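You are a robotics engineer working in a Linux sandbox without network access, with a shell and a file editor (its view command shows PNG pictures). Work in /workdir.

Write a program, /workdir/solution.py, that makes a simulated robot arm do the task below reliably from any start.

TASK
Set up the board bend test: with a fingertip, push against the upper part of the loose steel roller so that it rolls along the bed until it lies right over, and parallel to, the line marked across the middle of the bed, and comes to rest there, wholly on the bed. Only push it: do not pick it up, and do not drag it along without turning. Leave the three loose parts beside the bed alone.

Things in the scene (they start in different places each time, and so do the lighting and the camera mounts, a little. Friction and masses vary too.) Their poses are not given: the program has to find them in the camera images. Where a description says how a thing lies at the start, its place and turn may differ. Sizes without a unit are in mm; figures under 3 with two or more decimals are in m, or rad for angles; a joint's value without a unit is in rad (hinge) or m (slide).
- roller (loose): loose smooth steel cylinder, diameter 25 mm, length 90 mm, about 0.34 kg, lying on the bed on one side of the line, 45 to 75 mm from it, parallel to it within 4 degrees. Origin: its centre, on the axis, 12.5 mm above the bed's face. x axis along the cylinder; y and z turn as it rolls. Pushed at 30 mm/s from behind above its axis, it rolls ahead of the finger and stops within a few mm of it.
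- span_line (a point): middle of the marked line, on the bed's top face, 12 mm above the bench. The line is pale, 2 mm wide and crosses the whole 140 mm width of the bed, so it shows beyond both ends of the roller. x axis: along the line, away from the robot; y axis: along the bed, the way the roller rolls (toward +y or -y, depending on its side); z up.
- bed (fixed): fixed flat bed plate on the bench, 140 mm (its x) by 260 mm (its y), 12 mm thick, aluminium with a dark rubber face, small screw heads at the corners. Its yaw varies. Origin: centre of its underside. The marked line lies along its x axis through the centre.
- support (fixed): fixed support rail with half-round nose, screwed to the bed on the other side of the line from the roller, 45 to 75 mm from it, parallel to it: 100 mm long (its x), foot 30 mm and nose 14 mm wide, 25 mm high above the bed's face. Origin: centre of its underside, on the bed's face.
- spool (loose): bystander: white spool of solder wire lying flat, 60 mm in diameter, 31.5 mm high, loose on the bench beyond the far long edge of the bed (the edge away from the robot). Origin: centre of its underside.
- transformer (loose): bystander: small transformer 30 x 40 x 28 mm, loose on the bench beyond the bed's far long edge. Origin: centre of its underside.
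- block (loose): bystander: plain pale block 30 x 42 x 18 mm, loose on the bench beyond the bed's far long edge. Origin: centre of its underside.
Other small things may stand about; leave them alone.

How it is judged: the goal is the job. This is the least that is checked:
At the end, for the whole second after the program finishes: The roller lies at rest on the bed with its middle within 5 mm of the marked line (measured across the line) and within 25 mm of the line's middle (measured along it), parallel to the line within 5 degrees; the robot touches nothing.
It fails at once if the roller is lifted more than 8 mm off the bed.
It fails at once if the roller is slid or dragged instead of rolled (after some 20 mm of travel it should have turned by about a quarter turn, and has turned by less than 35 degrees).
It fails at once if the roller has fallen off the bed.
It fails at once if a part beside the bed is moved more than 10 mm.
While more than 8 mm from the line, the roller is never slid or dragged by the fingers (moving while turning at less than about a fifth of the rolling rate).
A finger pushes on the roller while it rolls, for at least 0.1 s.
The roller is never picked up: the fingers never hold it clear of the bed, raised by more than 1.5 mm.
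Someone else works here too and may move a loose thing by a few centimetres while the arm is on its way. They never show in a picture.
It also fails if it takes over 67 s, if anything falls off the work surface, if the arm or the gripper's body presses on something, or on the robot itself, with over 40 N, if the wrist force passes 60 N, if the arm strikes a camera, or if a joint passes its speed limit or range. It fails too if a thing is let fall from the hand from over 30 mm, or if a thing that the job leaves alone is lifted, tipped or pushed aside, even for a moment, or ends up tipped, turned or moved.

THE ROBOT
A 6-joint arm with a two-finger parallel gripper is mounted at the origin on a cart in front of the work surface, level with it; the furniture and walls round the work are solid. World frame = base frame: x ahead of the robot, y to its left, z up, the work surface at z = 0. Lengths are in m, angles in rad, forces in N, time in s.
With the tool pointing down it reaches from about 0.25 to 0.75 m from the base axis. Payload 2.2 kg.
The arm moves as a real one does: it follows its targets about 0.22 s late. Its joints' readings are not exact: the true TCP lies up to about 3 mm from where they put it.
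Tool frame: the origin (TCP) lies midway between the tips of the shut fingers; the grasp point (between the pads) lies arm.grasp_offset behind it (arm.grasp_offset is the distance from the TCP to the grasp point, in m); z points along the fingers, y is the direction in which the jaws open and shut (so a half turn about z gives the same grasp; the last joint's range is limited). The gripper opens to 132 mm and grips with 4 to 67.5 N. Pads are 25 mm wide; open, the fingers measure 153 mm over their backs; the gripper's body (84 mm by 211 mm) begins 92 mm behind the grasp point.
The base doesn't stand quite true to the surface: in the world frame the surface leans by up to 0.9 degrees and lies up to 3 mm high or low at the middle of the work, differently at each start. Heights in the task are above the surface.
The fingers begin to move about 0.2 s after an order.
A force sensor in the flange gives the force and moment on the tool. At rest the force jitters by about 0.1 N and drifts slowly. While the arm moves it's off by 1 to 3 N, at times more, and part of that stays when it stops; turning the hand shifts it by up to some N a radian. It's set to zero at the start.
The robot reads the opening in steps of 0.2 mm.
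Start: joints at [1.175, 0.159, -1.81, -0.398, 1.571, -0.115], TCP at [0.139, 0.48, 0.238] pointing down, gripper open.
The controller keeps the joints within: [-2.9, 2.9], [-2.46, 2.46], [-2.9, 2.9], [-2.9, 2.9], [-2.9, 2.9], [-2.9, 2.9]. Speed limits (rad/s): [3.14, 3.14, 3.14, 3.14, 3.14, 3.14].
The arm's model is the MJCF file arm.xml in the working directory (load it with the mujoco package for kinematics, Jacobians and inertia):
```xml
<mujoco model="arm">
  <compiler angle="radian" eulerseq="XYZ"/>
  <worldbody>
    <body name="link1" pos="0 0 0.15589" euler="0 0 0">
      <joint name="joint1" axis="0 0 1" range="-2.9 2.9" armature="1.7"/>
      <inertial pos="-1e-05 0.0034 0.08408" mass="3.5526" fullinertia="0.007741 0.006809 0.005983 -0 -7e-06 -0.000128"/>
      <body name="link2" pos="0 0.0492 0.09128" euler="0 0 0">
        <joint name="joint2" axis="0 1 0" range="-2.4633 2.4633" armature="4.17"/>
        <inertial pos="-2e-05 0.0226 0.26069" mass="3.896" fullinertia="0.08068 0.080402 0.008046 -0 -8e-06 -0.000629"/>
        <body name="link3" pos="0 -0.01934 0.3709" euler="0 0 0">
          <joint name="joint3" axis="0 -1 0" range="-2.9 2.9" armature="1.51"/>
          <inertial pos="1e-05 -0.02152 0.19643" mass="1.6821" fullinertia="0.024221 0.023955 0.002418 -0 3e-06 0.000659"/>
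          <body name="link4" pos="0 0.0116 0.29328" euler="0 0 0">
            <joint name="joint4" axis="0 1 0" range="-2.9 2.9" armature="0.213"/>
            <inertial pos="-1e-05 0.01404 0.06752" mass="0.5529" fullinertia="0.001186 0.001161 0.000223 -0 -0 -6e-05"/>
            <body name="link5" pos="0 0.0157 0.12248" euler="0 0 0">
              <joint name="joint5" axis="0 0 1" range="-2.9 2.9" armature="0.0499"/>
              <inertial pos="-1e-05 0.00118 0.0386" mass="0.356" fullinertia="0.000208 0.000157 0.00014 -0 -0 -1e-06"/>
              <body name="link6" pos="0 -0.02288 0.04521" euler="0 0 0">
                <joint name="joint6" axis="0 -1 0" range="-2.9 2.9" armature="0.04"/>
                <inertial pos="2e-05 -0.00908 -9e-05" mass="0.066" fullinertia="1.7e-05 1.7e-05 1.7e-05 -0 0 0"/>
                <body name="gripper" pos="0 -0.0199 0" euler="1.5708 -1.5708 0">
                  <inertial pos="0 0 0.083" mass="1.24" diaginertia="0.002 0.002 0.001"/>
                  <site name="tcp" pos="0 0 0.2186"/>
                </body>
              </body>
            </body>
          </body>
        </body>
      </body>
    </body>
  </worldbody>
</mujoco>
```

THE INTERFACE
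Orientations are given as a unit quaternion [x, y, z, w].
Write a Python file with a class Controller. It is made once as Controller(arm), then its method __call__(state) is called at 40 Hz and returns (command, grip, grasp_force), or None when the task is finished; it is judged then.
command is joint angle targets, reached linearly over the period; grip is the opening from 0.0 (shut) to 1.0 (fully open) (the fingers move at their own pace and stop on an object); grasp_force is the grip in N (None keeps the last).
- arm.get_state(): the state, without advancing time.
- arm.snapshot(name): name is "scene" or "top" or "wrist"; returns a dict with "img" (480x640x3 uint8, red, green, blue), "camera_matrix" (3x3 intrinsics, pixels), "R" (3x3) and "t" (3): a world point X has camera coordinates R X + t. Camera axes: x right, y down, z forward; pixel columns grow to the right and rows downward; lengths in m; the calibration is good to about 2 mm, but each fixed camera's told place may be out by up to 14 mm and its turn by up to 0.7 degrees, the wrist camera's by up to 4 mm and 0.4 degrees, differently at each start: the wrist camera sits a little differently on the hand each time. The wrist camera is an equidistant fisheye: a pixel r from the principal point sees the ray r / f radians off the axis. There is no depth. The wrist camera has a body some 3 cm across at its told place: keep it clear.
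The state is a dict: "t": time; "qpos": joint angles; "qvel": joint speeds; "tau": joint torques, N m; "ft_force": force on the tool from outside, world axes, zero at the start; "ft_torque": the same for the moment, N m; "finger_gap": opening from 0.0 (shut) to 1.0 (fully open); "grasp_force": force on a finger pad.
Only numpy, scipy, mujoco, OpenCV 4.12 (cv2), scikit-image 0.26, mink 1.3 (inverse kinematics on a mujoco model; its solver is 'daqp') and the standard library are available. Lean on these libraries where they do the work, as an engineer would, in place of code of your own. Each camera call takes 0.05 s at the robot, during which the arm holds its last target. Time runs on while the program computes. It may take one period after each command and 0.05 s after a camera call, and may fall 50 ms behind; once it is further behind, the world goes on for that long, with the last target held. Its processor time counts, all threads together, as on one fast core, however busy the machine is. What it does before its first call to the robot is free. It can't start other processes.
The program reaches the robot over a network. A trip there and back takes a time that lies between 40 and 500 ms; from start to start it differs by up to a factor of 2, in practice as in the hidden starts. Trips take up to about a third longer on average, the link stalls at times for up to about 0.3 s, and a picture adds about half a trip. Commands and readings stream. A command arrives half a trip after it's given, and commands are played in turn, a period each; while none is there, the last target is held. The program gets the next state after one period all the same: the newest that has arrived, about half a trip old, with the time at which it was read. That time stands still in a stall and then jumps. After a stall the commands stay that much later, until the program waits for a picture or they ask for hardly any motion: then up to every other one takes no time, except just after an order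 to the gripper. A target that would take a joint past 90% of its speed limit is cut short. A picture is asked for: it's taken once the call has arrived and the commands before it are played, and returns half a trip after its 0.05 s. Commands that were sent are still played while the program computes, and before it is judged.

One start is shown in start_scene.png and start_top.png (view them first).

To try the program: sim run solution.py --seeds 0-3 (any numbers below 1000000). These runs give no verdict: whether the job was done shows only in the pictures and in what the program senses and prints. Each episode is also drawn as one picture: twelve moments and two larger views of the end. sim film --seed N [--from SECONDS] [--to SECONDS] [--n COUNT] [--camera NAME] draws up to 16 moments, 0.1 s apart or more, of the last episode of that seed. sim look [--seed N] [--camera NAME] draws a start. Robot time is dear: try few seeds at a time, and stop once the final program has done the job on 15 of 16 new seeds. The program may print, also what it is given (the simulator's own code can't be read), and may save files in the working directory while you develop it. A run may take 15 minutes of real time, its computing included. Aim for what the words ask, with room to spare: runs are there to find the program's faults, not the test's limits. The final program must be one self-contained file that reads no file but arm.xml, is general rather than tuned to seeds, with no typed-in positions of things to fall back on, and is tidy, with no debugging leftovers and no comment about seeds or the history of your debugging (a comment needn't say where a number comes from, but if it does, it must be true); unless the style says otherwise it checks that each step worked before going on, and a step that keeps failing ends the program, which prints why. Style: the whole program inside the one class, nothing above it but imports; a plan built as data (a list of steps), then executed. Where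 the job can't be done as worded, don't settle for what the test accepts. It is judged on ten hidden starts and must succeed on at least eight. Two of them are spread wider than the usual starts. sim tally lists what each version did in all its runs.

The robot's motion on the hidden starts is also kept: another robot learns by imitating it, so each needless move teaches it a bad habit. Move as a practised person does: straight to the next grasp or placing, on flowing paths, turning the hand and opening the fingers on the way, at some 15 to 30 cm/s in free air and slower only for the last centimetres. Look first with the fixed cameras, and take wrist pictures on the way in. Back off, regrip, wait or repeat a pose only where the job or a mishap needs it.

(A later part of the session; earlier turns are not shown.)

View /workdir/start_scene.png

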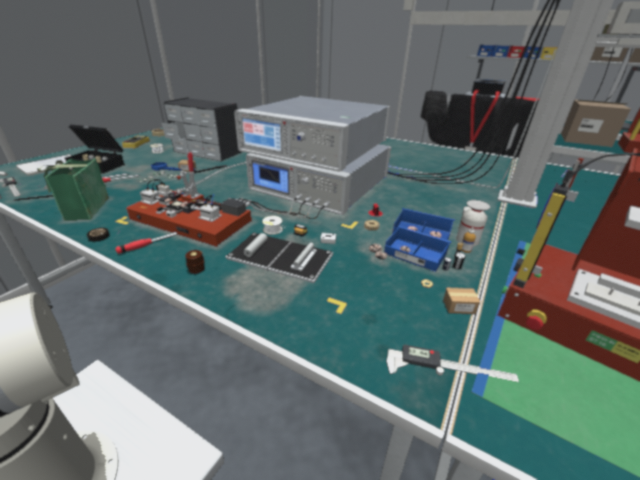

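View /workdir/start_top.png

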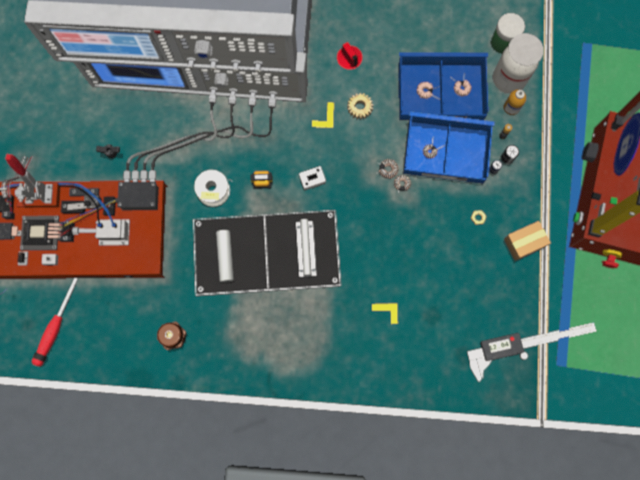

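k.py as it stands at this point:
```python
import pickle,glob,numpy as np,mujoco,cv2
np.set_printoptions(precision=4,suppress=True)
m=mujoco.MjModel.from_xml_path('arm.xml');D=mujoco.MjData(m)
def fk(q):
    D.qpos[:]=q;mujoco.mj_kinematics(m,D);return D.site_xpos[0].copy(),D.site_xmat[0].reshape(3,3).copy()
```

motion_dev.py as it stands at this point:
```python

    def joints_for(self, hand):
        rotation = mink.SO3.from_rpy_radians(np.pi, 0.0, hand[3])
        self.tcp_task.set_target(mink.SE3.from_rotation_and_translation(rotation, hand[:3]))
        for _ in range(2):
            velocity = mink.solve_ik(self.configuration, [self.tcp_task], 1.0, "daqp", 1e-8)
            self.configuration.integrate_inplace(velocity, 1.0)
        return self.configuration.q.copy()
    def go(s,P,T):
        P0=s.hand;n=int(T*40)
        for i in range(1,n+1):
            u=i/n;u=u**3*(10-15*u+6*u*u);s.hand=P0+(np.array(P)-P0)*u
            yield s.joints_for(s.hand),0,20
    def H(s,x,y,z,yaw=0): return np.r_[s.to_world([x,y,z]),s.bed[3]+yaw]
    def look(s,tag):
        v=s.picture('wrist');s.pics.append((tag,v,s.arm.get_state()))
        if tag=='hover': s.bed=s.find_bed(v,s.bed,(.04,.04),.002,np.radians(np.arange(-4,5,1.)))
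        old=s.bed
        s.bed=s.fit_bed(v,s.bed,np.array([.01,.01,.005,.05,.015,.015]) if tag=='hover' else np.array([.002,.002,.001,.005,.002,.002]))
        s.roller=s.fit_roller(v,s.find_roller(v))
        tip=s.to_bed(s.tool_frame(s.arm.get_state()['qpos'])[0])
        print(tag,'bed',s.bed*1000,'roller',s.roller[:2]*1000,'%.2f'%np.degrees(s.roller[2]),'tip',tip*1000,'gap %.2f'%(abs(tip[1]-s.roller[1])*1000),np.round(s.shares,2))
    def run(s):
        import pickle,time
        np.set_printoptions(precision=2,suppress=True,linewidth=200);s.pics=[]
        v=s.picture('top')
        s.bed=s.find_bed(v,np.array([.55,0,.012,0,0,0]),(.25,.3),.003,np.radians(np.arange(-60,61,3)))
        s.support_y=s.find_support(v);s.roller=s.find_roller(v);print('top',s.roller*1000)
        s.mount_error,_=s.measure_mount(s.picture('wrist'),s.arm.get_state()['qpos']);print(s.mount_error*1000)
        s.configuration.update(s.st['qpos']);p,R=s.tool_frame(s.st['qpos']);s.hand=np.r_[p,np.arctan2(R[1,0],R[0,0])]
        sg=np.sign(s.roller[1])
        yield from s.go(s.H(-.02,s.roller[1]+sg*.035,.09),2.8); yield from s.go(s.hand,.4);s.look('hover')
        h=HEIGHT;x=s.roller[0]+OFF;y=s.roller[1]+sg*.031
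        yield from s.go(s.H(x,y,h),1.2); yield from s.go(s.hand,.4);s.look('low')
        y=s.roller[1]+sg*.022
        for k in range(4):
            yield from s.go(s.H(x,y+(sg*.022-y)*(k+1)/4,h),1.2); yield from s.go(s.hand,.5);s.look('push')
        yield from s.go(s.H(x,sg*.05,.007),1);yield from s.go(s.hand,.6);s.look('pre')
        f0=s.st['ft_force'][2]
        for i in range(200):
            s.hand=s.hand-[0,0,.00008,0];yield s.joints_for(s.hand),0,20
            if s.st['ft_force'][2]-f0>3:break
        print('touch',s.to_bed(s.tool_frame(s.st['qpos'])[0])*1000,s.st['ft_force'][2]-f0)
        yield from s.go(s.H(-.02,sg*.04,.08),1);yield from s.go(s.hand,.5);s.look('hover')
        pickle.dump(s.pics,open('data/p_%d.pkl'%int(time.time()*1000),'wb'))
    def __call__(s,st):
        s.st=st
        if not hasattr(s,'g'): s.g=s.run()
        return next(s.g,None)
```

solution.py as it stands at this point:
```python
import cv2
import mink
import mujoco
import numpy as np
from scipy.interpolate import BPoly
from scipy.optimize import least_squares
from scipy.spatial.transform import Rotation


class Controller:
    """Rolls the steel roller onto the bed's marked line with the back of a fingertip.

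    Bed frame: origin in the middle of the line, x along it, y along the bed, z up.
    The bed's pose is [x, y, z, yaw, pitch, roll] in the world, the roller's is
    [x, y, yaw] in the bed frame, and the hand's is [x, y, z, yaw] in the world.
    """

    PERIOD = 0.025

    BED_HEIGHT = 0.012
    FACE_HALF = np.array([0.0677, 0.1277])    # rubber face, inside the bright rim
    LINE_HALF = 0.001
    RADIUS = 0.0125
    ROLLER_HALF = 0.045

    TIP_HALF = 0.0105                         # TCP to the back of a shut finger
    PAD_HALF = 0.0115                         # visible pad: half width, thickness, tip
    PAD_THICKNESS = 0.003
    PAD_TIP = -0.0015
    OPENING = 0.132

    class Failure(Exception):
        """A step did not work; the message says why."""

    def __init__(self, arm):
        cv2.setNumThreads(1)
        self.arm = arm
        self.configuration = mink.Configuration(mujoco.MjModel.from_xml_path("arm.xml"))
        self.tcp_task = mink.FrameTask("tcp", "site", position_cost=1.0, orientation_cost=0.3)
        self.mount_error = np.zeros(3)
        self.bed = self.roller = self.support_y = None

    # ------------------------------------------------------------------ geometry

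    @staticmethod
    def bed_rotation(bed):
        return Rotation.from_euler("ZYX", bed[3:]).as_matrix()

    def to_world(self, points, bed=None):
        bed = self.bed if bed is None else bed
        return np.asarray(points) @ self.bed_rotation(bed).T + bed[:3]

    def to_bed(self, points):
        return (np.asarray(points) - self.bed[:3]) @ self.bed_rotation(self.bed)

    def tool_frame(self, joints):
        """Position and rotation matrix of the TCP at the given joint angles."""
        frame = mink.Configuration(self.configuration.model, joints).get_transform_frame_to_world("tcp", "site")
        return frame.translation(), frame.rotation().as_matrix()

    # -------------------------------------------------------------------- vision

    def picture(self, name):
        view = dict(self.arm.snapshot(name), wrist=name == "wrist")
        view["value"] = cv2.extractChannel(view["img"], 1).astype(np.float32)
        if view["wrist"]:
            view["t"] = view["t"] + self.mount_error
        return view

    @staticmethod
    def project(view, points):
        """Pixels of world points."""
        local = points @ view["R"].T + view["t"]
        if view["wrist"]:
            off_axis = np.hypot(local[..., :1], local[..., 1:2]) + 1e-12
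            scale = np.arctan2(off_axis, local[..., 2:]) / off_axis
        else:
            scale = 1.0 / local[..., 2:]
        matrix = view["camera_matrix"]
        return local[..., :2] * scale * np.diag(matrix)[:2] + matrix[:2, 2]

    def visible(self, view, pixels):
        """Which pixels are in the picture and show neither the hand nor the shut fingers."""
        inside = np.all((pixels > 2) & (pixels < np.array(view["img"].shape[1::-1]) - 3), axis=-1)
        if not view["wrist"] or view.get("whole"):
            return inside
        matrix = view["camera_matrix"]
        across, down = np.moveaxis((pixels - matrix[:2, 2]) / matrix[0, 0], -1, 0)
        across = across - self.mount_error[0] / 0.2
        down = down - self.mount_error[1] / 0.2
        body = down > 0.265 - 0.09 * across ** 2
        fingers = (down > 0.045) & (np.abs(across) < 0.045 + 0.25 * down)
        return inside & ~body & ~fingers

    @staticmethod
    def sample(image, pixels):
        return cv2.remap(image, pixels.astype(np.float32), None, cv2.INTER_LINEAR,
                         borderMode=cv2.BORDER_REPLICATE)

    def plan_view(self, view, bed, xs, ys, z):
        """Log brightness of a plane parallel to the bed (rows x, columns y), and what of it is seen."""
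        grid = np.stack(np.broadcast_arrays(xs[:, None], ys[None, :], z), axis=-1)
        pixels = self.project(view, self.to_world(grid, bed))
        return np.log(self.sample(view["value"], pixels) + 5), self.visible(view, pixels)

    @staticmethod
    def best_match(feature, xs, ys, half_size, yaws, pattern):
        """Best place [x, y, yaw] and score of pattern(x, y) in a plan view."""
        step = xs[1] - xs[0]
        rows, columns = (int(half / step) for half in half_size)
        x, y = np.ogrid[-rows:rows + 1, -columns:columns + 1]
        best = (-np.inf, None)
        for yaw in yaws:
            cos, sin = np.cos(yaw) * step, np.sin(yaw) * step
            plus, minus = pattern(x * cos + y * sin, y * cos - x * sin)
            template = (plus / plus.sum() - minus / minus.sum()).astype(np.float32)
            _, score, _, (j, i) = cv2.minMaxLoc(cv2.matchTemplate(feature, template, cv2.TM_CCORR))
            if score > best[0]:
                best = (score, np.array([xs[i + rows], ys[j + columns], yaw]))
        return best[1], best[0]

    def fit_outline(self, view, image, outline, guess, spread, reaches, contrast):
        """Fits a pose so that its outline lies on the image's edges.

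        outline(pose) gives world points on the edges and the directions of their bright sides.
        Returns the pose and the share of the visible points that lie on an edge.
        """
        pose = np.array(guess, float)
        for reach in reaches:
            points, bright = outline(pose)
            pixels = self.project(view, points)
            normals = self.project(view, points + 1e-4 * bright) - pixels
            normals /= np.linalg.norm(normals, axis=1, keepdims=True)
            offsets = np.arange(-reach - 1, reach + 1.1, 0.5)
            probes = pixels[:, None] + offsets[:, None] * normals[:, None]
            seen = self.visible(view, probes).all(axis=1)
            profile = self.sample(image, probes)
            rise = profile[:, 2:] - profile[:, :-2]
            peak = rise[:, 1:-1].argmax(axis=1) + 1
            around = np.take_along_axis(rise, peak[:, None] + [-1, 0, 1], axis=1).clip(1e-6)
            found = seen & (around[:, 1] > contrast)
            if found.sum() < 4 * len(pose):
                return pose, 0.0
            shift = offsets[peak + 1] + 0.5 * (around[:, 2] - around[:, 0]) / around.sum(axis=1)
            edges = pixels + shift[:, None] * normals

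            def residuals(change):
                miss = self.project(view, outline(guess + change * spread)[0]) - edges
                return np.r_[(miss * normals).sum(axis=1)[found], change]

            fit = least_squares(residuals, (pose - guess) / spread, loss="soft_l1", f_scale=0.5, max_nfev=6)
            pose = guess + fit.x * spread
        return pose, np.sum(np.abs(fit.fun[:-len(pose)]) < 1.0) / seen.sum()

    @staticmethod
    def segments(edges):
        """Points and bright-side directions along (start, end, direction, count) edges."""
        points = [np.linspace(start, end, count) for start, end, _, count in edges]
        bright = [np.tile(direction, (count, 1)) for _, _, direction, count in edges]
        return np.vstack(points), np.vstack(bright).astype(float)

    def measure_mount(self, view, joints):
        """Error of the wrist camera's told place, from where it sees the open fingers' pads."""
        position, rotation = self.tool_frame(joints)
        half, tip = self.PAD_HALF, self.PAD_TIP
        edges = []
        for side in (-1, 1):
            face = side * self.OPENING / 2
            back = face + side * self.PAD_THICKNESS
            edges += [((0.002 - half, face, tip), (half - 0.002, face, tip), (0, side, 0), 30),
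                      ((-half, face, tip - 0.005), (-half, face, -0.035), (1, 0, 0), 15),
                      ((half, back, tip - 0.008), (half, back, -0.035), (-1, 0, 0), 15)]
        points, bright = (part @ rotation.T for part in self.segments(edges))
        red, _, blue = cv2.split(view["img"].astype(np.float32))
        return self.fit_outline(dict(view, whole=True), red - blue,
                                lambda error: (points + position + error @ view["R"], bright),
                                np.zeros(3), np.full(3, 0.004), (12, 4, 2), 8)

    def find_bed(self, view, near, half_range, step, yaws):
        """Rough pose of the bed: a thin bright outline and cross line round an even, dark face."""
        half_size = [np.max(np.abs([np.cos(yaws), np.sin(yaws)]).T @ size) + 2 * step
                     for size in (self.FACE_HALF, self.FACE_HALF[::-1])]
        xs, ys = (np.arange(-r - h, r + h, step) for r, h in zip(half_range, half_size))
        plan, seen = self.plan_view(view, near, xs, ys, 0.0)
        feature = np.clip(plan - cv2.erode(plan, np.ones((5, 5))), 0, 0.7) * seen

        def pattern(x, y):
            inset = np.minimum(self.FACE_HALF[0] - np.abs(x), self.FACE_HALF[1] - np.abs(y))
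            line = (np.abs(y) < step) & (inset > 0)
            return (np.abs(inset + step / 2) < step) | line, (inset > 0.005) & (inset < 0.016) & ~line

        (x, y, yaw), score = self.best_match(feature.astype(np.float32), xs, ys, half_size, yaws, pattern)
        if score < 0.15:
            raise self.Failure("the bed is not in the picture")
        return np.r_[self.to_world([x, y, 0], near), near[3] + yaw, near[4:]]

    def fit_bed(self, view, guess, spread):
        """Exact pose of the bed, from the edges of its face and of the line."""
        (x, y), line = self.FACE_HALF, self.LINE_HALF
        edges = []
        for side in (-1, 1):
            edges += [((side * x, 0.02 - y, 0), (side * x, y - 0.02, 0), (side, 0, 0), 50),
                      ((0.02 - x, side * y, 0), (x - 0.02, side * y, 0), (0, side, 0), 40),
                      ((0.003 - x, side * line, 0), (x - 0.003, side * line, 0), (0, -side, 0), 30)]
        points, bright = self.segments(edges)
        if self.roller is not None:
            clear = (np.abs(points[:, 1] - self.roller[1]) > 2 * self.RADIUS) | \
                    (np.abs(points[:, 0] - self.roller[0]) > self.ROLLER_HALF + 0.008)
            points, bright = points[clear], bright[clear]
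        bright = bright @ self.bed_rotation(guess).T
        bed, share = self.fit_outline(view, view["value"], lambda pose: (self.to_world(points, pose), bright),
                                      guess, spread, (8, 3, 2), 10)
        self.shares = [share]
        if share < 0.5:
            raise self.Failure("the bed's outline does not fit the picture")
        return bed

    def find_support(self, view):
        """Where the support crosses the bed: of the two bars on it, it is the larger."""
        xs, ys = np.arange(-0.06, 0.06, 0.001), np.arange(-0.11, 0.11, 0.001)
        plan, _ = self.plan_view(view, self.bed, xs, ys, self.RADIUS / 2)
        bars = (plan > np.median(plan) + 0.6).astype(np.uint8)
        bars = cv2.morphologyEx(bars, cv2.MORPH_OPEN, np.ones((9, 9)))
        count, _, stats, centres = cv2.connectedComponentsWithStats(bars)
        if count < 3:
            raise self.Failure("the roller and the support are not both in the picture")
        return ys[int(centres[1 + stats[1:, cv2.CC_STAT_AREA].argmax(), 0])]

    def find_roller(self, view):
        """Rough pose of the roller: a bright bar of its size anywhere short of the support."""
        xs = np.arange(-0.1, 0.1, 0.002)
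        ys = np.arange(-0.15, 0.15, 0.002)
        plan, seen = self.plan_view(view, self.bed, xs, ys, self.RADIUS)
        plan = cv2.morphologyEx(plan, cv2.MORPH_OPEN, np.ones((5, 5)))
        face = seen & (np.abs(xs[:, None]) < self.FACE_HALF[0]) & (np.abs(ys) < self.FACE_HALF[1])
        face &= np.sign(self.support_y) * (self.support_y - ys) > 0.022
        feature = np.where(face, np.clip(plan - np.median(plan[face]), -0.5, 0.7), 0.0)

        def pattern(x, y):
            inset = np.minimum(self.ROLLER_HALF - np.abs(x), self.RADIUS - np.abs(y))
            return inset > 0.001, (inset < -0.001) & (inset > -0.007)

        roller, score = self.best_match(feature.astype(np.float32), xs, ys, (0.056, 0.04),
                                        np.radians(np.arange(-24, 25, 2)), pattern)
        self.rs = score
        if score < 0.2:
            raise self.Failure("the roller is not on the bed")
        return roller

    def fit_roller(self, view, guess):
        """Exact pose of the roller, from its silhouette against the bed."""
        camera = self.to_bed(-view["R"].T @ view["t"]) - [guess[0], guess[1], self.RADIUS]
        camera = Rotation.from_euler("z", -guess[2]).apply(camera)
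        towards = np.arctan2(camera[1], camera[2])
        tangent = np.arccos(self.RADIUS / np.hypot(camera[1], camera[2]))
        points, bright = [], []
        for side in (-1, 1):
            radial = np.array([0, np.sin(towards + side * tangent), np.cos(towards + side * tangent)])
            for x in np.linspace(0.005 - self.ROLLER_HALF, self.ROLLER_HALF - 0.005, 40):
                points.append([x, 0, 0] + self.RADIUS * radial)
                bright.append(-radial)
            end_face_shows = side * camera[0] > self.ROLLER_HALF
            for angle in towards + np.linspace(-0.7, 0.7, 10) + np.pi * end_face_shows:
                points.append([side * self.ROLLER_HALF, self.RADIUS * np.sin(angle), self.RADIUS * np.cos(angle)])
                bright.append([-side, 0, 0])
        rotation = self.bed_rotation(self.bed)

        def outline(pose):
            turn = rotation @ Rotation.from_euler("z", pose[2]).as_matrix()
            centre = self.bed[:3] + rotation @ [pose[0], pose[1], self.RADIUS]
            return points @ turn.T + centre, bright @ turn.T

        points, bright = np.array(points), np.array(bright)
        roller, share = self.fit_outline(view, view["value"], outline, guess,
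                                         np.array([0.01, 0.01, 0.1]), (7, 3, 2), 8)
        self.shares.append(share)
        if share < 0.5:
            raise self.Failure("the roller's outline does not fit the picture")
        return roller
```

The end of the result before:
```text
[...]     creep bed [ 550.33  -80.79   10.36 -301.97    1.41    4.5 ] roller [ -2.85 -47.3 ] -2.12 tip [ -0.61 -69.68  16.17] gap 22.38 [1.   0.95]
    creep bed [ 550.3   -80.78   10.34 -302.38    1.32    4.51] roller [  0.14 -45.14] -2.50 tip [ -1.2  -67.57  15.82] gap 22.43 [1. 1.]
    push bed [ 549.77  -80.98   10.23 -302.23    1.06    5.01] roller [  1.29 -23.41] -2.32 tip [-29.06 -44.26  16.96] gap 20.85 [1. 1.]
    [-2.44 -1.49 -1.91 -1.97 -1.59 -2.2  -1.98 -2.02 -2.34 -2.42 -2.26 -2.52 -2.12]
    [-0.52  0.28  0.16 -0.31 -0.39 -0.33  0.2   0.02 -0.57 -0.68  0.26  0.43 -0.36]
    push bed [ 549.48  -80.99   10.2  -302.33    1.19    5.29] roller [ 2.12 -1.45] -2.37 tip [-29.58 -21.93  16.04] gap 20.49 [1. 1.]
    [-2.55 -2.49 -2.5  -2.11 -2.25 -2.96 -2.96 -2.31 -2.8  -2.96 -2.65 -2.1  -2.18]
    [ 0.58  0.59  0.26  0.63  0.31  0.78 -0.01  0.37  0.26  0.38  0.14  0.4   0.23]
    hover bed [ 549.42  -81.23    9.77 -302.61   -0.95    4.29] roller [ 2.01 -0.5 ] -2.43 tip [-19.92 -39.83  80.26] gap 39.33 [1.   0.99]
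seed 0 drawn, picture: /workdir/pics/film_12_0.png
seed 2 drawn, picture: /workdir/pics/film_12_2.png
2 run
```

```bash
cd /workdir; python -c "
from k import *
rows=[]
for f in sorted(glob.glob('data/old/p_*'))[:2]:
  p=pickle.load(open(f,'rb'))
  rows.append(np.hstack([cv2.resize(np.clip((v['img'][250:320,270:345].astype('f4')-95)*4,0,255).astype('u1'),None,fx=6,fy=6,interpolation=cv2.INTER_NEAREST) for t,v,s in p[1:5]]))
cv2.imwrite('t.png',np.vstack(rows)[...,::-1])
"; sim film --seed 0 --from 14 --to 16 --n 2 --camera side;  sim film --seed 0 --from 12 --to 16 --n 4 --camera wrist
```

View /workdir/t.png

View /workdir/pics/film_12_0.png

```text
picture: /workdir/pics/part_1_0.png
refused: cameras: scene, top, wrist
```

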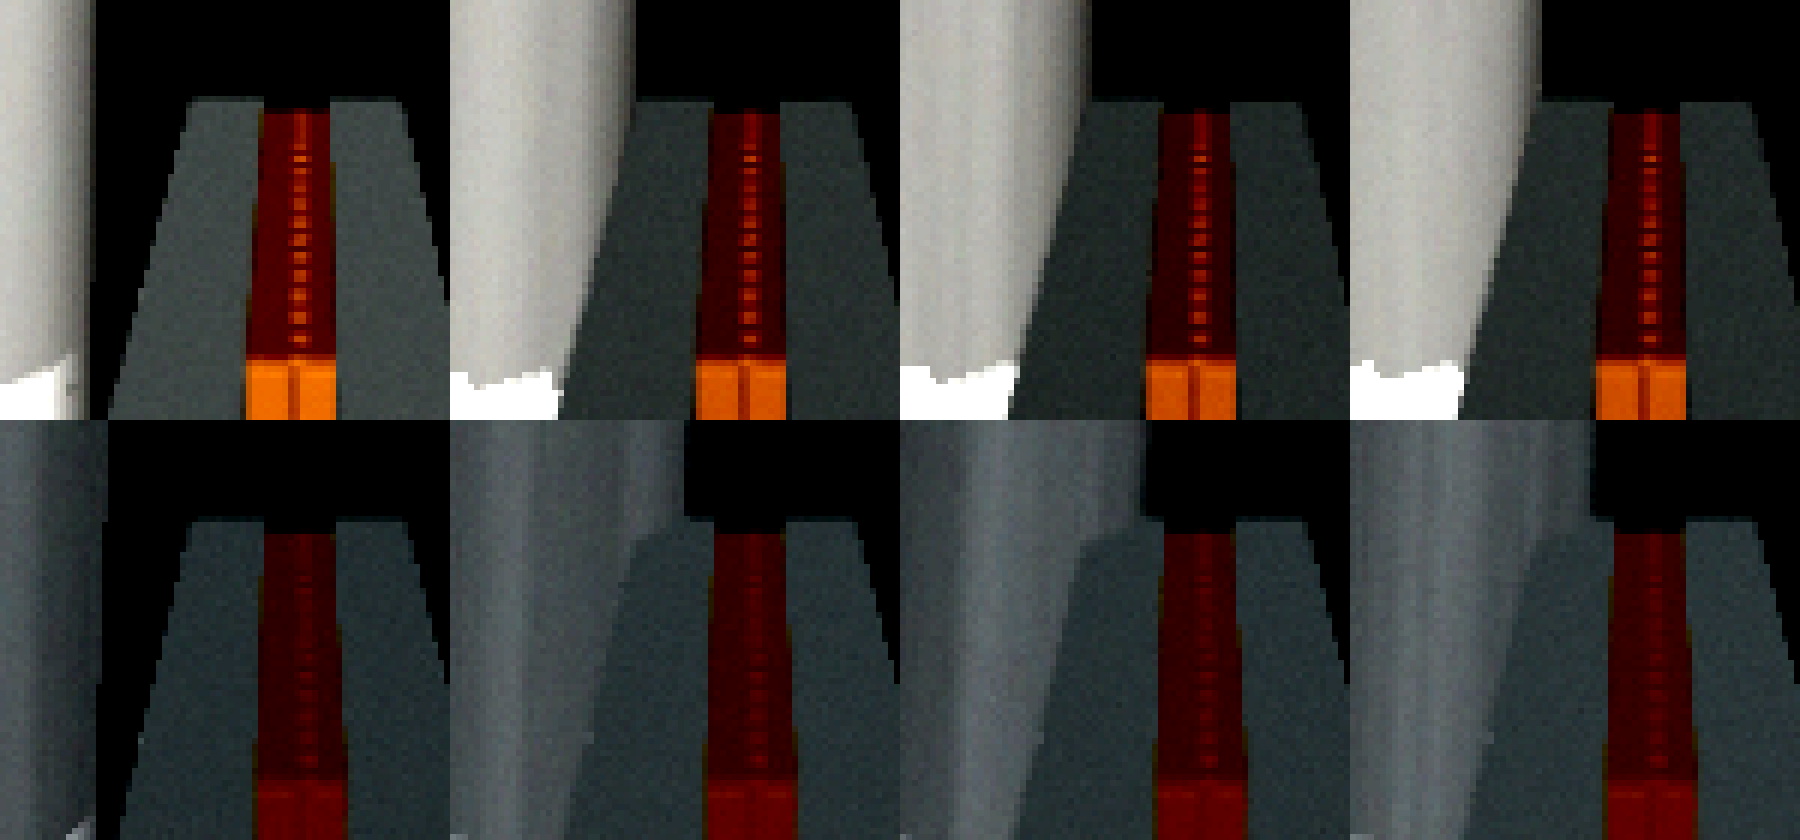

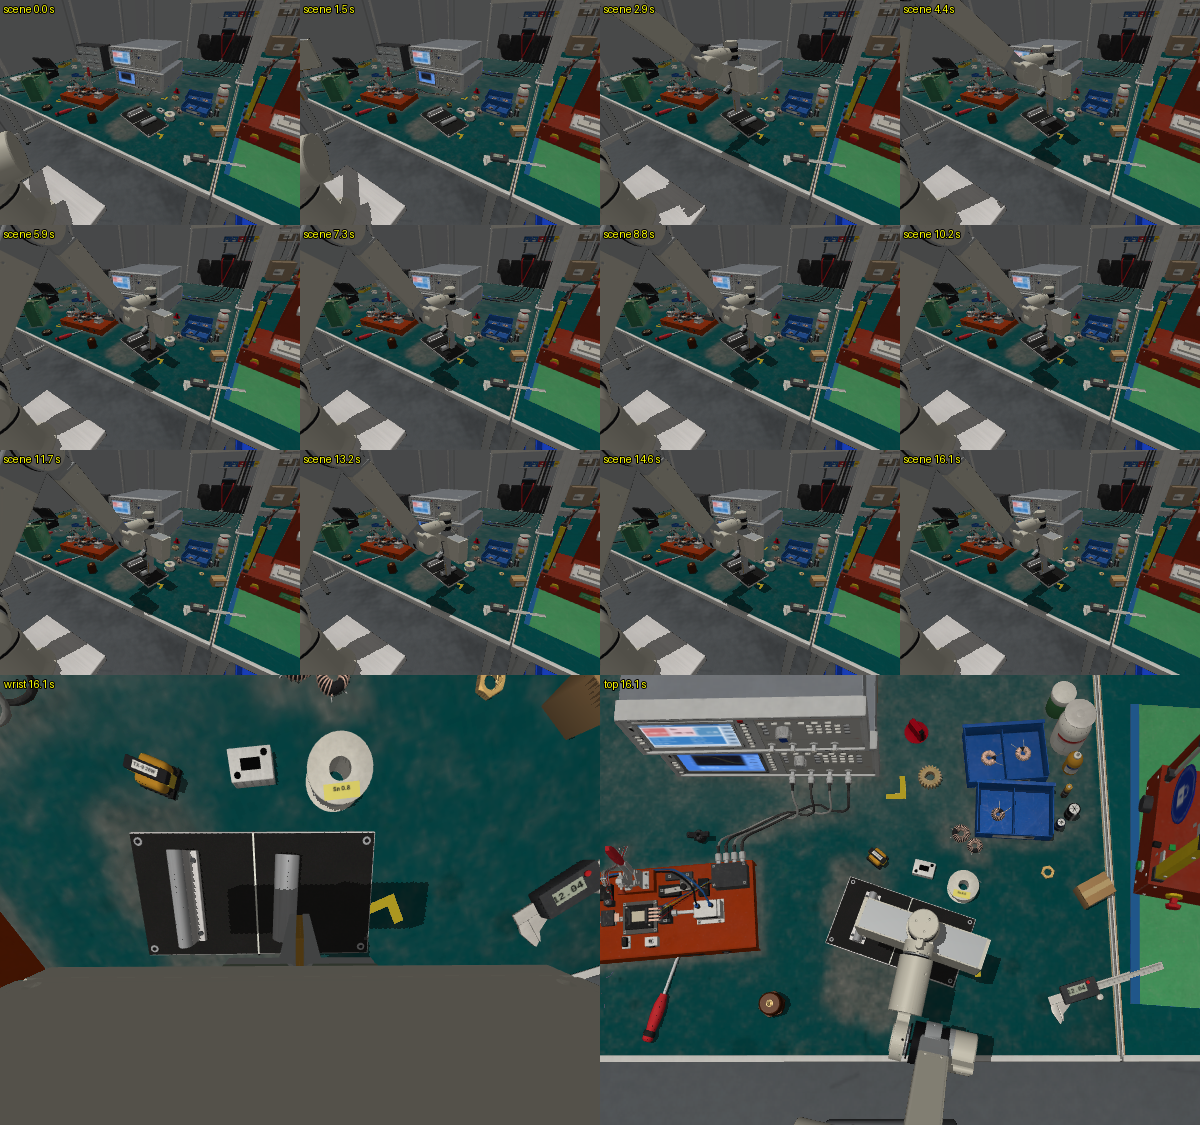

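```bash
cd /workdir; python - <<'E'
s=open('motion_dev.py').read()
a=s.index("        h=HEIGHT");b=s.index("        yield from s.go(s.H(-.02,sg*.04")
s=s[:a]+'''        x=s.roller[0]
        for h,dx in [(.003,0),(.007,0),(.011,0),(.014,0),(.011,.02),(.011,-.02)]:
            y=s.roller[1]
            yield from s.go(s.H(x+dx,y+sg*.027,h),1.); yield from s.go(s.hand,.3)
            f0=s.st['ft_force'].copy();F=[]
            for c in s.go(s.H(x+dx,y+sg*.014,h),1.5):
                yield c;F.append((s.st['ft_force']-f0)@s.bed_rotation(s.bed))
                if np.linalg.norm(F[-1])>8:break
            yield from s.go(s.hand,.3);s.look('h');print('   F',np.abs(F).max(0),F[-1])
'''+s[b:]
open('motion_dev2.py','w').write(s)
E
(cat vis.py motion_dev2.py) > dev.py; sim run dev.py --seeds 0,3,5 | sed 's/bed \[[^]]*\]//'
```

```text
seed 0: stopped at 20.52 s: the program stopped with an error, or used up its computing time (20.52 s)
  peaks (forces smoothed over 0.04 s; joint_speed as a share of its limit): {'wrist_N': 0.82, 'joint_speed': 0.37}
  printed:
    Traceback (most recent call last):
      File "/workdir/dev.py", line 326, in __call__
        return next(s.g,None)
      File "/workdir/dev.py", line 320, in run
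        yield from s.go(s.hand,.3);s.look('h');print('   F',np.abs(F).max(0),F[-1])
                                   ~~~~~~^^^^^
      File "/workdir/dev.py", line 299, in look
        s.roller=s.fit_roller(v,s.find_roller(v))
                 ~~~~~~~~~~~~^^^^^^^^^^^^^^^^^^^^
      File "/workdir/dev.py", line 278, in fit_roller
        raise self.Failure("the roller's outline does not fit the picture")
    program.Controller.Failure: the roller's outline does not fit the picture
    top [  2.   -48.   -34.91]
    [ 1.44  2.59 -1.36]
    hover  roller [ -0.28 -47.73] -3.41 tip [-15.14 -76.1   88.09] gap 28.37 [1.   0.95]
    h  roller [ -2.63 -39.73] -3.53 tip [ -0.44 -61.64   2.7 ] gap 21.90 [0.99 0.98]
       F [1.02 1.06 0.75] [0.14 0.15 0.39]
    h  roller [  0.44 -32.95] -3.41 tip [ -0.23 -53.79   7.2 ] gap 20.84 [0.99 0.95]
       F [1.46 1.52 0.86] [ 0.16 -0.47 -0.01]
    h  roller [  1.05 -27.46] -3.40 tip [ -0.34 -47.    11.07] gap 19.53 [0.99 1.  ]
       F [1.17 1.13 1.05] [-0.86 -0.69 -0.96]
    h  roller [ -1.92 -24.87] -3.14 tip [ -0.26 -41.55  13.94] gap 16.67 [0.99 0.97]
       F [0.73 1.63 0.9 ] [ 0.03 -0.93  0.12]
seed 3: stopped at 20.42 s: the program stopped with an error, or used up its computing time (20.42 s)
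  peaks (forces smoothed over 0.04 s; joint_speed as a share of its limit): {'wrist_N': 1.08, 'joint_speed': 0.44}
  printed:
    Traceback (most recent call last):
      File "/workdir/dev.py", line 326, in __call__
        return next(s.g,None)
      File "/workdir/dev.py", line 320, in run
        yield from s.go(s.hand,.3);s.look('h');print('   F',np.abs(F).max(0),F[-1])
                                   ~~~~~~^^^^^
      File "/workdir/dev.py", line 299, in look
        s.roller=s.fit_roller(v,s.find_roller(v))
                 ~~~~~~~~~~~~^^^^^^^^^^^^^^^^^^^^
      File "/workdir/dev.py", line 278, in fit_roller
        raise self.Failure("the roller's outline does not fit the picture")
    program.Controller.Failure: the roller's outline does not fit the picture
    top [  2.   -62.    34.91]
    [ 0.48  0.41 -2.61]
    hover  roller [ -0.08 -62.06] 0.13 tip [ -18.38 -107.53   96.07] gap 45.48 [1. 1.]
    h  roller [  4.82 -53.04] 0.09 tip [ -0.62 -75.94   2.76] gap 22.90 [0.97 0.82]
       F [0.98 0.97 0.65] [0.07 0.4  0.55]
    h  roller [ -0.42 -44.78] 0.31 tip [  0.02 -67.1    6.99] gap 22.31 [0.97 1.  ]
       F [0.92 1.17 1.34] [-0.23  0.    0.77]
    h  roller [ -0.33 -36.44] 0.04 tip [  0.06 -58.84  11.09] gap 22.40 [0.97 1.  ]
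       F [0.81 1.18 0.92] [-0.07 -0.5   0.18]
    h  roller [ -0.35 -28.01] 0.24 tip [  0.06 -50.5   14.13] gap 22.48 [0.97 0.98]
       F [1.12 1.31 1.08] [ 0.22 -0.16  0.19]
seed 5: stopped at 21.01 s: the program stopped with an error, or used up its computing time (21.01 s)
  peaks (forces smoothed over 0.04 s; joint_speed as a share of its limit): {'wrist_N': 0.91, 'joint_speed': 0.25}
  printed:
    Traceback (most recent call last):
      File "/workdir/dev.py", line 326, in __call__
        return next(s.g,None)
      File "/workdir/dev.py", line 320, in run
        yield from s.go(s.hand,.3);s.look('h');print('   F',np.abs(F).max(0),F[-1])
                                   ~~~~~~^^^^^
      File "/workdir/dev.py", line 299, in look
        s.roller=s.fit_roller(v,s.find_roller(v))
                 ~~~~~~~~~~~~^^^^^^^^^^^^^^^^^^^^
      File "/workdir/dev.py", line 278, in fit_roller
        raise self.Failure("the roller's outline does not fit the picture")
    program.Controller.Failure: the roller's outline does not fit the picture
    top [ -6.    74.   -34.91]
    [ 1.52 -3.19 -0.09]
    hover  roller [-7.51 75.01] -1.85 tip [-19.44 112.42  89.67] gap 37.41 [1. 1.]
    h  roller [-9.91 65.69] -2.07 tip [-8.11 88.4   2.56] gap 22.71 [0.99 0.96]
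       F [1.19 1.17 1.57] [-0.63  0.28  0.78]
    h  roller [-10.14  57.71] -2.01 tip [-7.5  79.81  7.15] gap 22.10 [0.98 0.96]
       F [1.32 1.08 1.36] [0.1  0.78 0.6 ]
    h  roller [-10.39  49.83] -1.80 tip [-7.65 71.74 10.93] gap 21.91 [0.97 0.95]
       F [0.83 0.72 0.86] [-0.37 -0.09  0.34]
    h  roller [-10.64  43.25] -1.99 tip [-7.62 63.89 14.06] gap 20.64 [0.98 0.95]
       F [0.99 1.07 1.26] [-0.06  0.51  0.57]
seed 0 drawn, picture: /workdir/pics/film_15_0.png
seed 3 drawn, picture: /workdir/pics/film_15_3.png
seed 5 drawn, picture: /workdir/pics/film_15_5.png
3 run
```

```bash
cd /workdir; python - <<'E'
s=open('vis.py').read()
head='''import cv2
import mink
import mujoco
import numpy as np
from scipy.interpolate import BPoly
from scipy.optimize import least_squares
from scipy.spatial.transform import Rotation


class Controller:
    """Rolls the steel roller onto the bed's marked line with the back of a fingertip.

    The shut fingers lean over the roller, so that their flat back meets it above its axis
    whatever the exact height of the tip; the tip's edge could ride up on the roller and jam.

    Bed frame: origin in the middle of the line, x along it, y along the bed, z up.
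    Poses: the bed's is [x, y, z, yaw, pitch, roll] and the hand's is [x, y, z, yaw, lean],
    both in the world; the roller's is [x, y, yaw] in the bed frame.
    """

    PERIOD = 0.025
    TRIES = 3

    # The things
    BED_HEIGHT = 0.012
    FACE_HALF = np.array([0.0677, 0.1277])    # the dark face, inside its bright rim
    LINE_HALF = 0.001
    RADIUS = 0.0125
    ROLLER_HALF = 0.045
    SUPPORT_HALF = 0.015

    # The hand
    OPENING = 0.132
    FINGER_BACK = 0.010                       # from the TCP to the back of a shut finger
    PAD_HALF = 0.0115                         # the orange pad: half width, thickness, tip
    PAD_THICKNESS = 0.003
    PAD_TIP = -0.0015
    GRIP_FORCE = 20.0

    # The push
    LEAN = np.radians(20)
    PUSH_HEIGHT = 0.008                       # of the TCP above the bed's face
    LOOK_HEIGHT = 0.065
    RUN_UP = 0.010
    AIR_SPEED = 0.30
    NEAR_SPEED = 0.15
    PUSH_SPEED = 0.03
    ACCELERATION = 0.5
    PUSH_BRAKING = 0.04                       # gentle, so that the roller does not run on
    AIR_FORCE_LIMIT = 25.0                    # turning the hand shifts the force reading
    PUSH_FORCE_LIMIT = 8.0

    # The goal
    AIM_ACROSS = 0.002
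    LIMIT_ACROSS = 0.005
    LIMIT_ALONG = 0.025
    LIMIT_SKEW = np.radians(5)

    class Failure(Exception):
        """A step did not work; the message says why."""

    def __init__(self, arm):
        cv2.setNumThreads(1)
        self.arm = arm
        self.model = mujoco.MjModel.from_xml_path("arm.xml")
        self.configuration = mink.Configuration(self.model)
        self.tcp_task = mink.FrameTask("tcp", "site", position_cost=1.0, orientation_cost=0.3)
        self.mount_error = np.zeros(3)
        self.state = self.hand = self.bed = self.roller = self.support_y = None
        self.direction = None                 # sign of the push along the bed's y

        # (step, what it does and checks, the step to go back to if it fails)
        self.plan = [
            ("survey", self.survey, "survey"),
            ("calibrate", self.calibrate, "calibrate"),
            ("approach", self.approach, "approach"),
            ("locate", self.locate, "approach"),
            ("roll", self.roll, "approach"),
            ("trim", self.trim, "approach"),
            ("withdraw", self.withdraw, "withdraw"),
            ("confirm", self.confirm, "locate"),
        ]
        self.commands = self.execute()

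    def __call__(self, state):
        self.state = state
        return next(self.commands, None)

    def execute(self):
        """Runs the plan. A step that moves the arm is a generator of commands."""
        self.configuration.update(self.state["qpos"])
        position, rotation = self.tool_frame(self.state["qpos"])
        self.hand = np.r_[position, np.arctan2(rotation[1, 0], rotation[0, 0]), 0.0]
        names = [name for name, _, _ in self.plan]
        failures = dict.fromkeys(names, 0)
        index = 0
        while index < len(self.plan):
            name, action, fallback = self.plan[index]
            try:
                yield from action() or ()
                index += 1
            except self.Failure as failure:
                failures[name] += 1
                print(f"Step '{name}' failed: {failure}.")
                if failures[name] == self.TRIES:
                    print(f"Giving up: step '{name}' failed {self.TRIES} times.")
                    if self.is_low():
                        yield from self.follow(self.way_up(), self.NEAR_SPEED, np.inf)
                    return
                index = names.index(fallback)
        print(f"Done: {self.report()}.")

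    # --------------------------------------------------------------------- steps

    def survey(self):
        """Finds the bed, the support and the roller with the top camera."""
        view = self.picture("top")
        middle_of_reach = np.array([0.5, 0.0, self.BED_HEIGHT, 0.0, 0.0, 0.0])
        self.bed = self.find_bed(view, middle_of_reach, (0.25, 0.35), 0.003, np.radians(np.arange(-60, 61, 3)))
        self.support_y = self.find_support(view)
        self.roller = self.find_roller(view)
        self.direction = np.sign(self.support_y)

    def calibrate(self):
        """Finds how the wrist camera sits on the hand, while the fingers are still open."""
        view = self.picture("wrist")
        error, share = self.measure_mount(view, self.arm.get_state()["qpos"])
        if share < 0.5:
            raise self.Failure("the wrist camera does not see the finger pads")
        self.mount_error = error

    def approach(self):
        """Sweeps to above the start of the push, shutting and leaning the fingers on the way."""
        goal = self.behind_roller(self.RUN_UP + 0.005, self.LOOK_HEIGHT, along=-0.02)
        if self.is_low():
            path = self.curve(self.hand, self.way_up()[-1], goal)
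        else:
            rise = 0.13 * np.linalg.norm(goal[:2] - self.hand[:2])
            path = self.curve(self.hand, goal + [0, 0, rise, 0, 0], goal)
        yield from self.follow(path, self.AIR_SPEED, self.AIR_FORCE_LIMIT)

    def locate(self):
        """Measures the bed and the roller afresh with the wrist camera."""
        view = self.picture("wrist")
        rough = self.find_bed(view, self.bed, (0.045, 0.045), 0.002, np.radians(np.arange(-4.5, 5, 1.5)))
        self.bed = self.fit_bed(view, rough, np.array([0.01, 0.01, 0.005, 0.05, 0.015, 0.015]))
        self.roller = self.fit_roller(view, self.find_roller(view))
        if abs(self.roller[1]) > self.AIM_ACROSS:
            self.direction = -np.sign(self.roller[1])

    def roll(self):
        """Drops behind the roller and, in the same stroke, rolls it to the line."""
        start = self.behind_roller(self.RUN_UP, self.PUSH_HEIGHT)
        room = np.sign(self.support_y) * (self.support_y - self.to_bed(start[:3])[1])
        if room < self.SUPPORT_HALF + self.FINGER_BACK:
            raise self.Failure("there is no room for the fingers between the roller and the support")
        above = self.behind_roller(self.RUN_UP, 0.8 * self.LOOK_HEIGHT)
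        near = self.behind_roller(0.3 * self.RUN_UP, self.PUSH_HEIGHT)
        descent = self.curve(self.hand, above, start, start, near)
        push = self.curve(near, self.behind_roller(-self.distance_to_roll(), self.PUSH_HEIGHT))
        slowing = np.hypot(self.PUSH_SPEED, 3.0 * self.remaining(descent))
        speeds = np.r_[np.minimum(slowing, self.NEAR_SPEED), self.push_speeds(push)[1:]]
        yield from self.follow(np.vstack([descent, push[1:]]), speeds, self.PUSH_FORCE_LIMIT)
        yield from self.settle()

    def trim(self):
        """Looks where the roller has stopped, and rolls it on if that is short of the line."""
        for _ in range(self.TRIES):
            self.track()
            distance = self.distance_to_roll()
            if -self.LIMIT_ACROSS < distance < self.AIM_ACROSS:
                return
            touching = self.behind_roller(0.0, self.PUSH_HEIGHT)
            if distance < 0 or np.linalg.norm(touching[:3] - self.hand[:3]) > self.RUN_UP:
                break
            ahead = self.behind_roller(-distance, self.PUSH_HEIGHT) - touching
            path = self.curve(self.hand, self.hand + ahead)
            yield from self.follow(path, self.push_speeds(path), self.PUSH_FORCE_LIMIT)
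            yield from self.settle()
        raise self.Failure(self.report())

    def withdraw(self):
        """Lifts the fingers back and away from the roller."""
        yield from self.follow(self.way_up(), self.NEAR_SPEED, self.AIR_FORCE_LIMIT)
        yield from self.settle()

    def confirm(self):
        """Checks that the roller, left alone, lies on the line."""
        self.track()
        if abs(self.roller[1]) > self.LIMIT_ACROSS:
            raise self.Failure(self.report())

    def track(self):
        """Measures the roller again, with the bed's pose already known closely."""
        view = self.picture("wrist")
        self.bed = self.fit_bed(view, self.bed, np.array([0.002, 0.002, 0.001, 0.005, 0.002, 0.002]))
        self.roller = self.fit_roller(view, self.find_roller(view))

    def report(self):
        along, across, skew = self.roller
        return (f"the roller lies {1000 * across:+.1f} mm across the line, {1000 * along:+.1f} mm along it "
                f"and {np.degrees(skew):+.1f} degrees askew")

    # -------------------------------------------------------------------- motion

    def distance_to_roll(self):
        return -self.direction * self.roller[1] / np.cos(self.roller[2])

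    def behind_roller(self, gap, height, along=0.0):
        """Hand pose square to the roller, a gap behind where the finger would touch it in the push."""
        x, y, yaw = self.roller
        drop = self.RADIUS - self.PUSH_HEIGHT
        touch = (self.RADIUS + self.FINGER_BACK + drop * np.sin(self.LEAN)) / np.cos(self.LEAN)
        offset = Rotation.from_euler("z", yaw).apply([along, -self.direction * (touch + gap), height])
        return np.r_[self.to_world(offset + [x, y, 0]), self.bed[3] + yaw, -self.direction * self.LEAN]

    def is_low(self):
        return self.bed is not None and self.to_bed(self.hand[:3])[2] < 0.7 * self.LOOK_HEIGHT

    def way_up(self):
        """Path from the hand's place, a little back and then up to the looking height."""
        back = np.r_[self.bed_rotation(self.bed) @ [0, -self.direction * 0.006, 0], 0, 0]
        up = np.array([0, 0, self.LOOK_HEIGHT - self.to_bed(self.hand[:3])[2], 0, 0])
        return self.curve(self.hand, self.hand + back + 0.2 * up, self.hand + back + up)

    @staticmethod
    def curve(*controls):
        """Closely spaced hand poses on the Bezier curve of the given control poses."""
        return BPoly(np.array(controls)[:, None], [0, 1])(np.linspace(0, 1, 200))

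    @staticmethod
    def remaining(path):
        """Length of path left from each of its poses; a radian of turn counts as 15 cm."""
        steps = np.linalg.norm(np.diff(path, axis=0) * [1, 1, 1, 0.15, 0.15], axis=1) + 1e-9
        return np.r_[np.cumsum(steps[::-1])[::-1], 0.0]

    def push_speeds(self, path):
        return np.minimum(self.PUSH_SPEED, np.sqrt(2 * self.PUSH_BRAKING * self.remaining(path)))

    def follow(self, path, speed_limit, force_limit):
        """Moves along a path from rest to rest; stops and fails if the hand meets a force."""
        left = self.remaining(path)
        speeds = np.minimum(speed_limit, np.sqrt(2 * self.ACCELERATION * np.minimum(left, left[0] - left)))
        times = np.r_[0.0, np.cumsum(-2 * np.diff(left) / (speeds[1:] + speeds[:-1]))]
        free_force = self.arm.get_state()["ft_force"]
        for time in np.arange(self.PERIOD, times[-1] + self.PERIOD, self.PERIOD):
            yield self.command(np.array([np.interp(time, times, column) for column in path.T]))
            force = np.linalg.norm(self.state["ft_force"] - free_force)
            if force > force_limit:
                reached = np.linalg.norm(path[:, :3] - self.tool_frame(self.state["qpos"])[0], axis=1).argmin()
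                for hand in np.linspace(self.hand, path[reached], 7)[1:]:
                    yield self.command(hand)
                raise self.Failure(f"the hand met a force of {force:.0f} N")

    def settle(self):
        """Holds the target until the lagging arm has reached it."""
        for _ in range(round(2.0 / self.PERIOD)):
            if np.linalg.norm(self.tool_frame(self.state["qpos"])[0] - self.hand[:3]) < 0.0015:
                return
            yield self.command(self.hand)
        raise self.Failure("the arm does not reach its target")

    def command(self, hand):
        """The command that takes the hand, fingers shut, to a pose close to the last one."""
        self.hand = hand
        rotation = mink.SO3.from_rpy_radians(np.pi + hand[4], 0.0, hand[3])
        self.tcp_task.set_target(mink.SE3.from_rotation_and_translation(rotation, hand[:3]))
        for _ in range(2):
            velocity = mink.solve_ik(self.configuration, [self.tcp_task], 1.0, "daqp", damping=1e-6)
            self.configuration.integrate_inplace(velocity, 1.0)
        return self.configuration.q.copy(), 0.0, self.GRIP_FORCE

'''
s=head+s[s.index("    # ------------------------------------------------------------------ geometry"):]
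s=s.replace("mink.Configuration(self.configuration.model, joints)","mink.Configuration(self.model, joints)")
s=s.replace("        self.shares = [share]\n","").replace("        self.shares.append(share)\n","").replace("        self.rs = score\n","")
a=s.index("        if self.roller is not None:\n            clear");b=s.index("        bright = bright @ self.bed_rotation(guess).T")
s=s[:a]+s[b:]
s=s.replace('''                      ((0.003 - x, side * line, 0), (x - 0.003, side * line, 0), (0, -side, 0), 30)]''',
'''                      ((0.003 - x, side * line, 0), (-ends, side * line, 0), (0, -side, 0), 10),
                      ((ends, side * line, 0), (x - 0.003, side * line, 0), (0, -side, 0), 10)]''')
s=s.replace('''        (x, y), line = self.FACE_HALF, self.LINE_HALF
''','''        (x, y), line = self.FACE_HALF, self.LINE_HALF
        ends = self.ROLLER_HALF + 0.008       # the roller may hide the rest of the line
''')
a=s.index("        plan = cv2.morphologyEx(plan, cv2.MORPH_OPEN, np.ones((5, 5)))");b=s.index("        def pattern(x, y):\n            inset = np.minimum(self.ROLLER_HALF")
s=s[:a]+'''        face = seen & (np.abs(xs[:, None]) < self.FACE_HALF[0]) & (np.abs(ys) < self.FACE_HALF[1])
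        face &= np.sign(self.support_y) * (self.support_y - ys) > self.SUPPORT_HALF + 0.005
        if not face.any():
            raise self.Failure("the bed is out of sight")
        plan[~face] = np.percentile(plan[face], 5)
        plan = cv2.morphologyEx(plan, cv2.MORPH_OPEN, np.ones((5, 5)))
        feature = np.minimum(cv2.morphologyEx(plan, cv2.MORPH_TOPHAT, np.ones((1, 19))), 1.2)

'''+s[b:]
s=s.replace("np.radians(np.arange(-24, 25, 2)), pattern)","np.radians(np.arange(-21, 22, 3)), pattern)")
open('solution.py','w').write(s)
E
cat > hook.py <<'E'

Base=Controller
class Controller(Base):
    def __init__(s,arm):
        np.set_printoptions(precision=2,suppress=True,linewidth=200)
        super().__init__(arm);s.pics=[];s.log=[];s.q=[]
        s.plan=[(n,s.wrap(n,a),f) for n,a,f in s.plan]
    def wrap(s,n,a):
        def g():
            s.step=n;s.q=[];F=[];f0=s.arm.get_state()['ft_force']
            for c in a() or (): yield c;F.append(np.linalg.norm(s.state['ft_force']-f0))
            st=s.arm.get_state()
            print('%-9s t=%.2f'%(n,st['t']),'bed',s.bed*1000,'rol',s.roller*[1000,1000,57.3],'tip',s.to_bed(s.tool_frame(st['qpos'])[0])*1000,'F%.1f'%max(F,default=0),np.array(s.q))
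        return g
    def picture(s,n):
        v=super().picture(n);s.pics.append((s.step,{k:x for k,x in v.items() if k!='value'},s.arm.get_state()));return v
    def fit_outline(s,*a):
        r=super().fit_outline(*a);s.q.append(r[1]);return r
    def best_match(s,*a):
        r=super().best_match(*a);s.q.append(r[1]);return r
    def __call__(s,st):
        r=super().__call__(st);s.log.append((s.step,st,s.hand))
        if r is None:
            import pickle,time;pickle.dump((s.pics,s.log,s.bed,s.roller,s.mount_error,s.support_y),open('data/r_%d.pkl'%int(time.time()*1e4),'wb'))
        return r
E
(cat solution.py hook.py; echo "Controller.LEAN=np.radians(30);Controller.PUSH_HEIGHT=.0095") > dev.py; sim run dev.py --seeds 0,5,4
```

```text
seed 0: ran (12.97 s, 0.07 s of it while the program computed)
  peaks (forces smoothed over 0.04 s; joint_speed as a share of its limit): {'wrist_N': 16.79, 'joint_speed': 0.19}
  printed:
    survey    t=0.23 bed [ 591.56  -26.52   12.   -366.52    0.      0.  ] rol [  2. -48.  -3.] tip [-604.58  310.42  225.59] F0.0 [0.54 1.04]
    calibrate t=0.45 bed [ 591.56  -26.52   12.   -366.52    0.      0.  ] rol [  2. -48.  -3.] tip [-604.58  310.43  225.6 ] F0.0 [0.95]
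    approach  t=3.70 bed [ 591.56  -26.52   12.   -366.52    0.      0.  ] rol [  2. -48.  -3.] tip [-33.05 -81.23  90.84] F15.5 []
    locate    t=3.93 bed [ 582.94  -27.86   15.17 -348.43    5.05   12.57] rol [ -0.32 -47.76  -3.54] tip [-18.31 -83.5   68.76] F0.0 [0.25 1.   1.11 0.99]
    Step 'roll' failed: the hand met a force of 10 N.
    approach  t=6.33 bed [ 582.94  -27.86   15.17 -348.43    5.05   12.57] rol [ -0.32 -47.76  -3.54] tip [ -7.38 -78.03  48.82] F19.1 []
    locate    t=6.57 bed [ 582.92  -27.89   15.35 -348.46    2.45   12.89] rol [  0.11 -41.88  -3.49] tip [-19.19 -85.99  62.3 ] F0.0 [0.23 1.   1.11 0.94]
    Step 'roll' failed: the hand met a force of 10 N.
    approach  t=8.99 bed [ 582.92  -27.89   15.35 -348.46    2.45   12.89] rol [  0.11 -41.88  -3.49] tip [ -6.93 -71.42  48.68] F18.7 []
    locate    t=9.22 bed [ 582.84  -27.92   15.14 -347.78    3.05   10.39] rol [  0.4  -35.3   -3.53] tip [-18.96 -80.04  62.35] F0.0 [0.24 0.99 1.08 0.93]
    Step 'roll' failed: the hand met a force of 9 N.
    Giving up: step 'roll' failed 3 times.
seed 5: ran (13.06 s, 0.05 s of it while the program computed)
  peaks (forces smoothed over 0.04 s; joint_speed as a share of its limit): {'wrist_N': 20.07, 'joint_speed': 0.25}
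  printed:
    survey    t=0.21 bed [ 474.56   -8.52   12.   -157.08    0.      0.  ] rol [-6. 76. -3.] tip [-408.45  429.86  225.59] F0.0 [0.51 1.1 ]
    calibrate t=0.53 bed [ 474.56   -8.52   12.   -157.08    0.      0.  ] rol [-6. 76. -3.] tip [-408.46  429.86  225.59] F0.0 [0.93]
    approach  t=3.08 bed [ 474.56   -8.52   12.   -157.08    0.      0.  ] rol [-6. 76. -3.] tip [-37.66 132.84  94.25] F9.7 []
    locate    t=3.38 bed [ 474.04   -8.22   11.13 -164.85   11.25    5.86] rol [-7.2  74.89 -1.78] tip [-25.48 120.54  72.01] F0.0 [0.35 1.   1.1  1.  ]
    Step 'roll' failed: the hand met a force of 10 N.
    approach  t=5.97 bed [ 474.04   -8.22   11.13 -164.85   11.25    5.86] rol [-7.2  74.89 -1.78] tip [ -6.78 101.11  35.66] F17.3 []
    locate    t=6.33 bed [ 474.4    -7.91   11.09 -165.93    7.86    5.09] rol [-8.19 66.77 -1.75] tip [-22.35 114.6   62.96] F0.0 [0.24 0.95 1.06 0.89]
    Step 'roll' failed: the hand met a force of 9 N.
    approach  t=8.86 bed [ 474.4    -7.91   11.09 -165.93    7.86    5.09] rol [-8.19 66.77 -1.75] tip [-8.86 94.93 44.46] F19.3 []
    locate    t=9.15 bed [ 474.54   -7.95   10.32 -165.03    0.4    10.73] rol [-8.15 59.11 -1.97] tip [-22.4 106.9  63. ] F0.0 [0.24 0.96 1.07 0.9 ]
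    Step 'roll' failed: the hand met a force of 10 N.
    Giving up: step 'roll' failed 3 times.
seed 4: ran (13.71 s, 0.05 s of it while the program computed)
  peaks (forces smoothed over 0.04 s; joint_speed as a share of its limit): {'wrist_N': 20.85, 'joint_speed': 0.22}
  printed:
    survey    t=0.26 bed [ 510.56  -80.52   12.   -314.16    0.      0.  ] rol [  0. -62.   0.] tip [-527.16  418.04  225.62] F0.0 [0.52 1.07]
    calibrate t=0.55 bed [ 510.56  -80.52   12.   -314.16    0.      0.  ] rol [  0. -62.   0.] tip [-527.13  418.51  226.16] F0.0 [0.96]
    approach  t=3.85 bed [ 510.56  -80.52   12.   -314.16    0.      0.  ] rol [  0. -62.   0.] tip [-34.48 -90.93  93.47] F9.1 []
    locate    t=4.26 bed [ 520.53  -86.51   16.53 -302.55    2.33   -0.18] rol [  0.11 -63.79  -0.05] tip [ -33.95 -101.1    62.63] F0.0 [0.24 1.   1.05 1.  ]
    Step 'roll' failed: the hand met a force of 9 N.
    approach  t=6.79 bed [ 520.53  -86.51   16.53 -302.55    2.33   -0.18] rol [  0.11 -63.79  -0.05] tip [ -2.98 -93.5   44.79] F18.6 []
    locate    t=7.08 bed [ 520.64  -86.37   16.8  -301.75    0.53   -1.95] rol [ -0.41 -58.24  -0.1 ] tip [ -16.81 -103.89   62.33] F0.0 [0.21 0.97 1.07 0.93]
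    Step 'roll' failed: the hand met a force of 10 N.
    approach  t=9.56 bed [ 520.64  -86.37   16.8  -301.75    0.53   -1.95] rol [ -0.41 -58.24  -0.1 ] tip [ -3.39 -87.59  44.63] F18.6 []
    locate    t=9.85 bed [ 520.74  -86.45   15.82 -302.28    7.89   -5.44] rol [ -0.67 -52.91  -0.25] tip [-17.77 -97.93  63.17] F0.0 [0.21 0.96 1.05 0.98]
    Step 'roll' failed: the hand met a force of 9 N.
    Giving up: step 'roll' failed 3 times.
seed 0 drawn, picture: /workdir/pics/film_18_0.png
seed 4 drawn, picture: /workdir/pics/film_18_4.png
seed 5 drawn, picture: /workdir/pics/film_18_5.png
3 run
```

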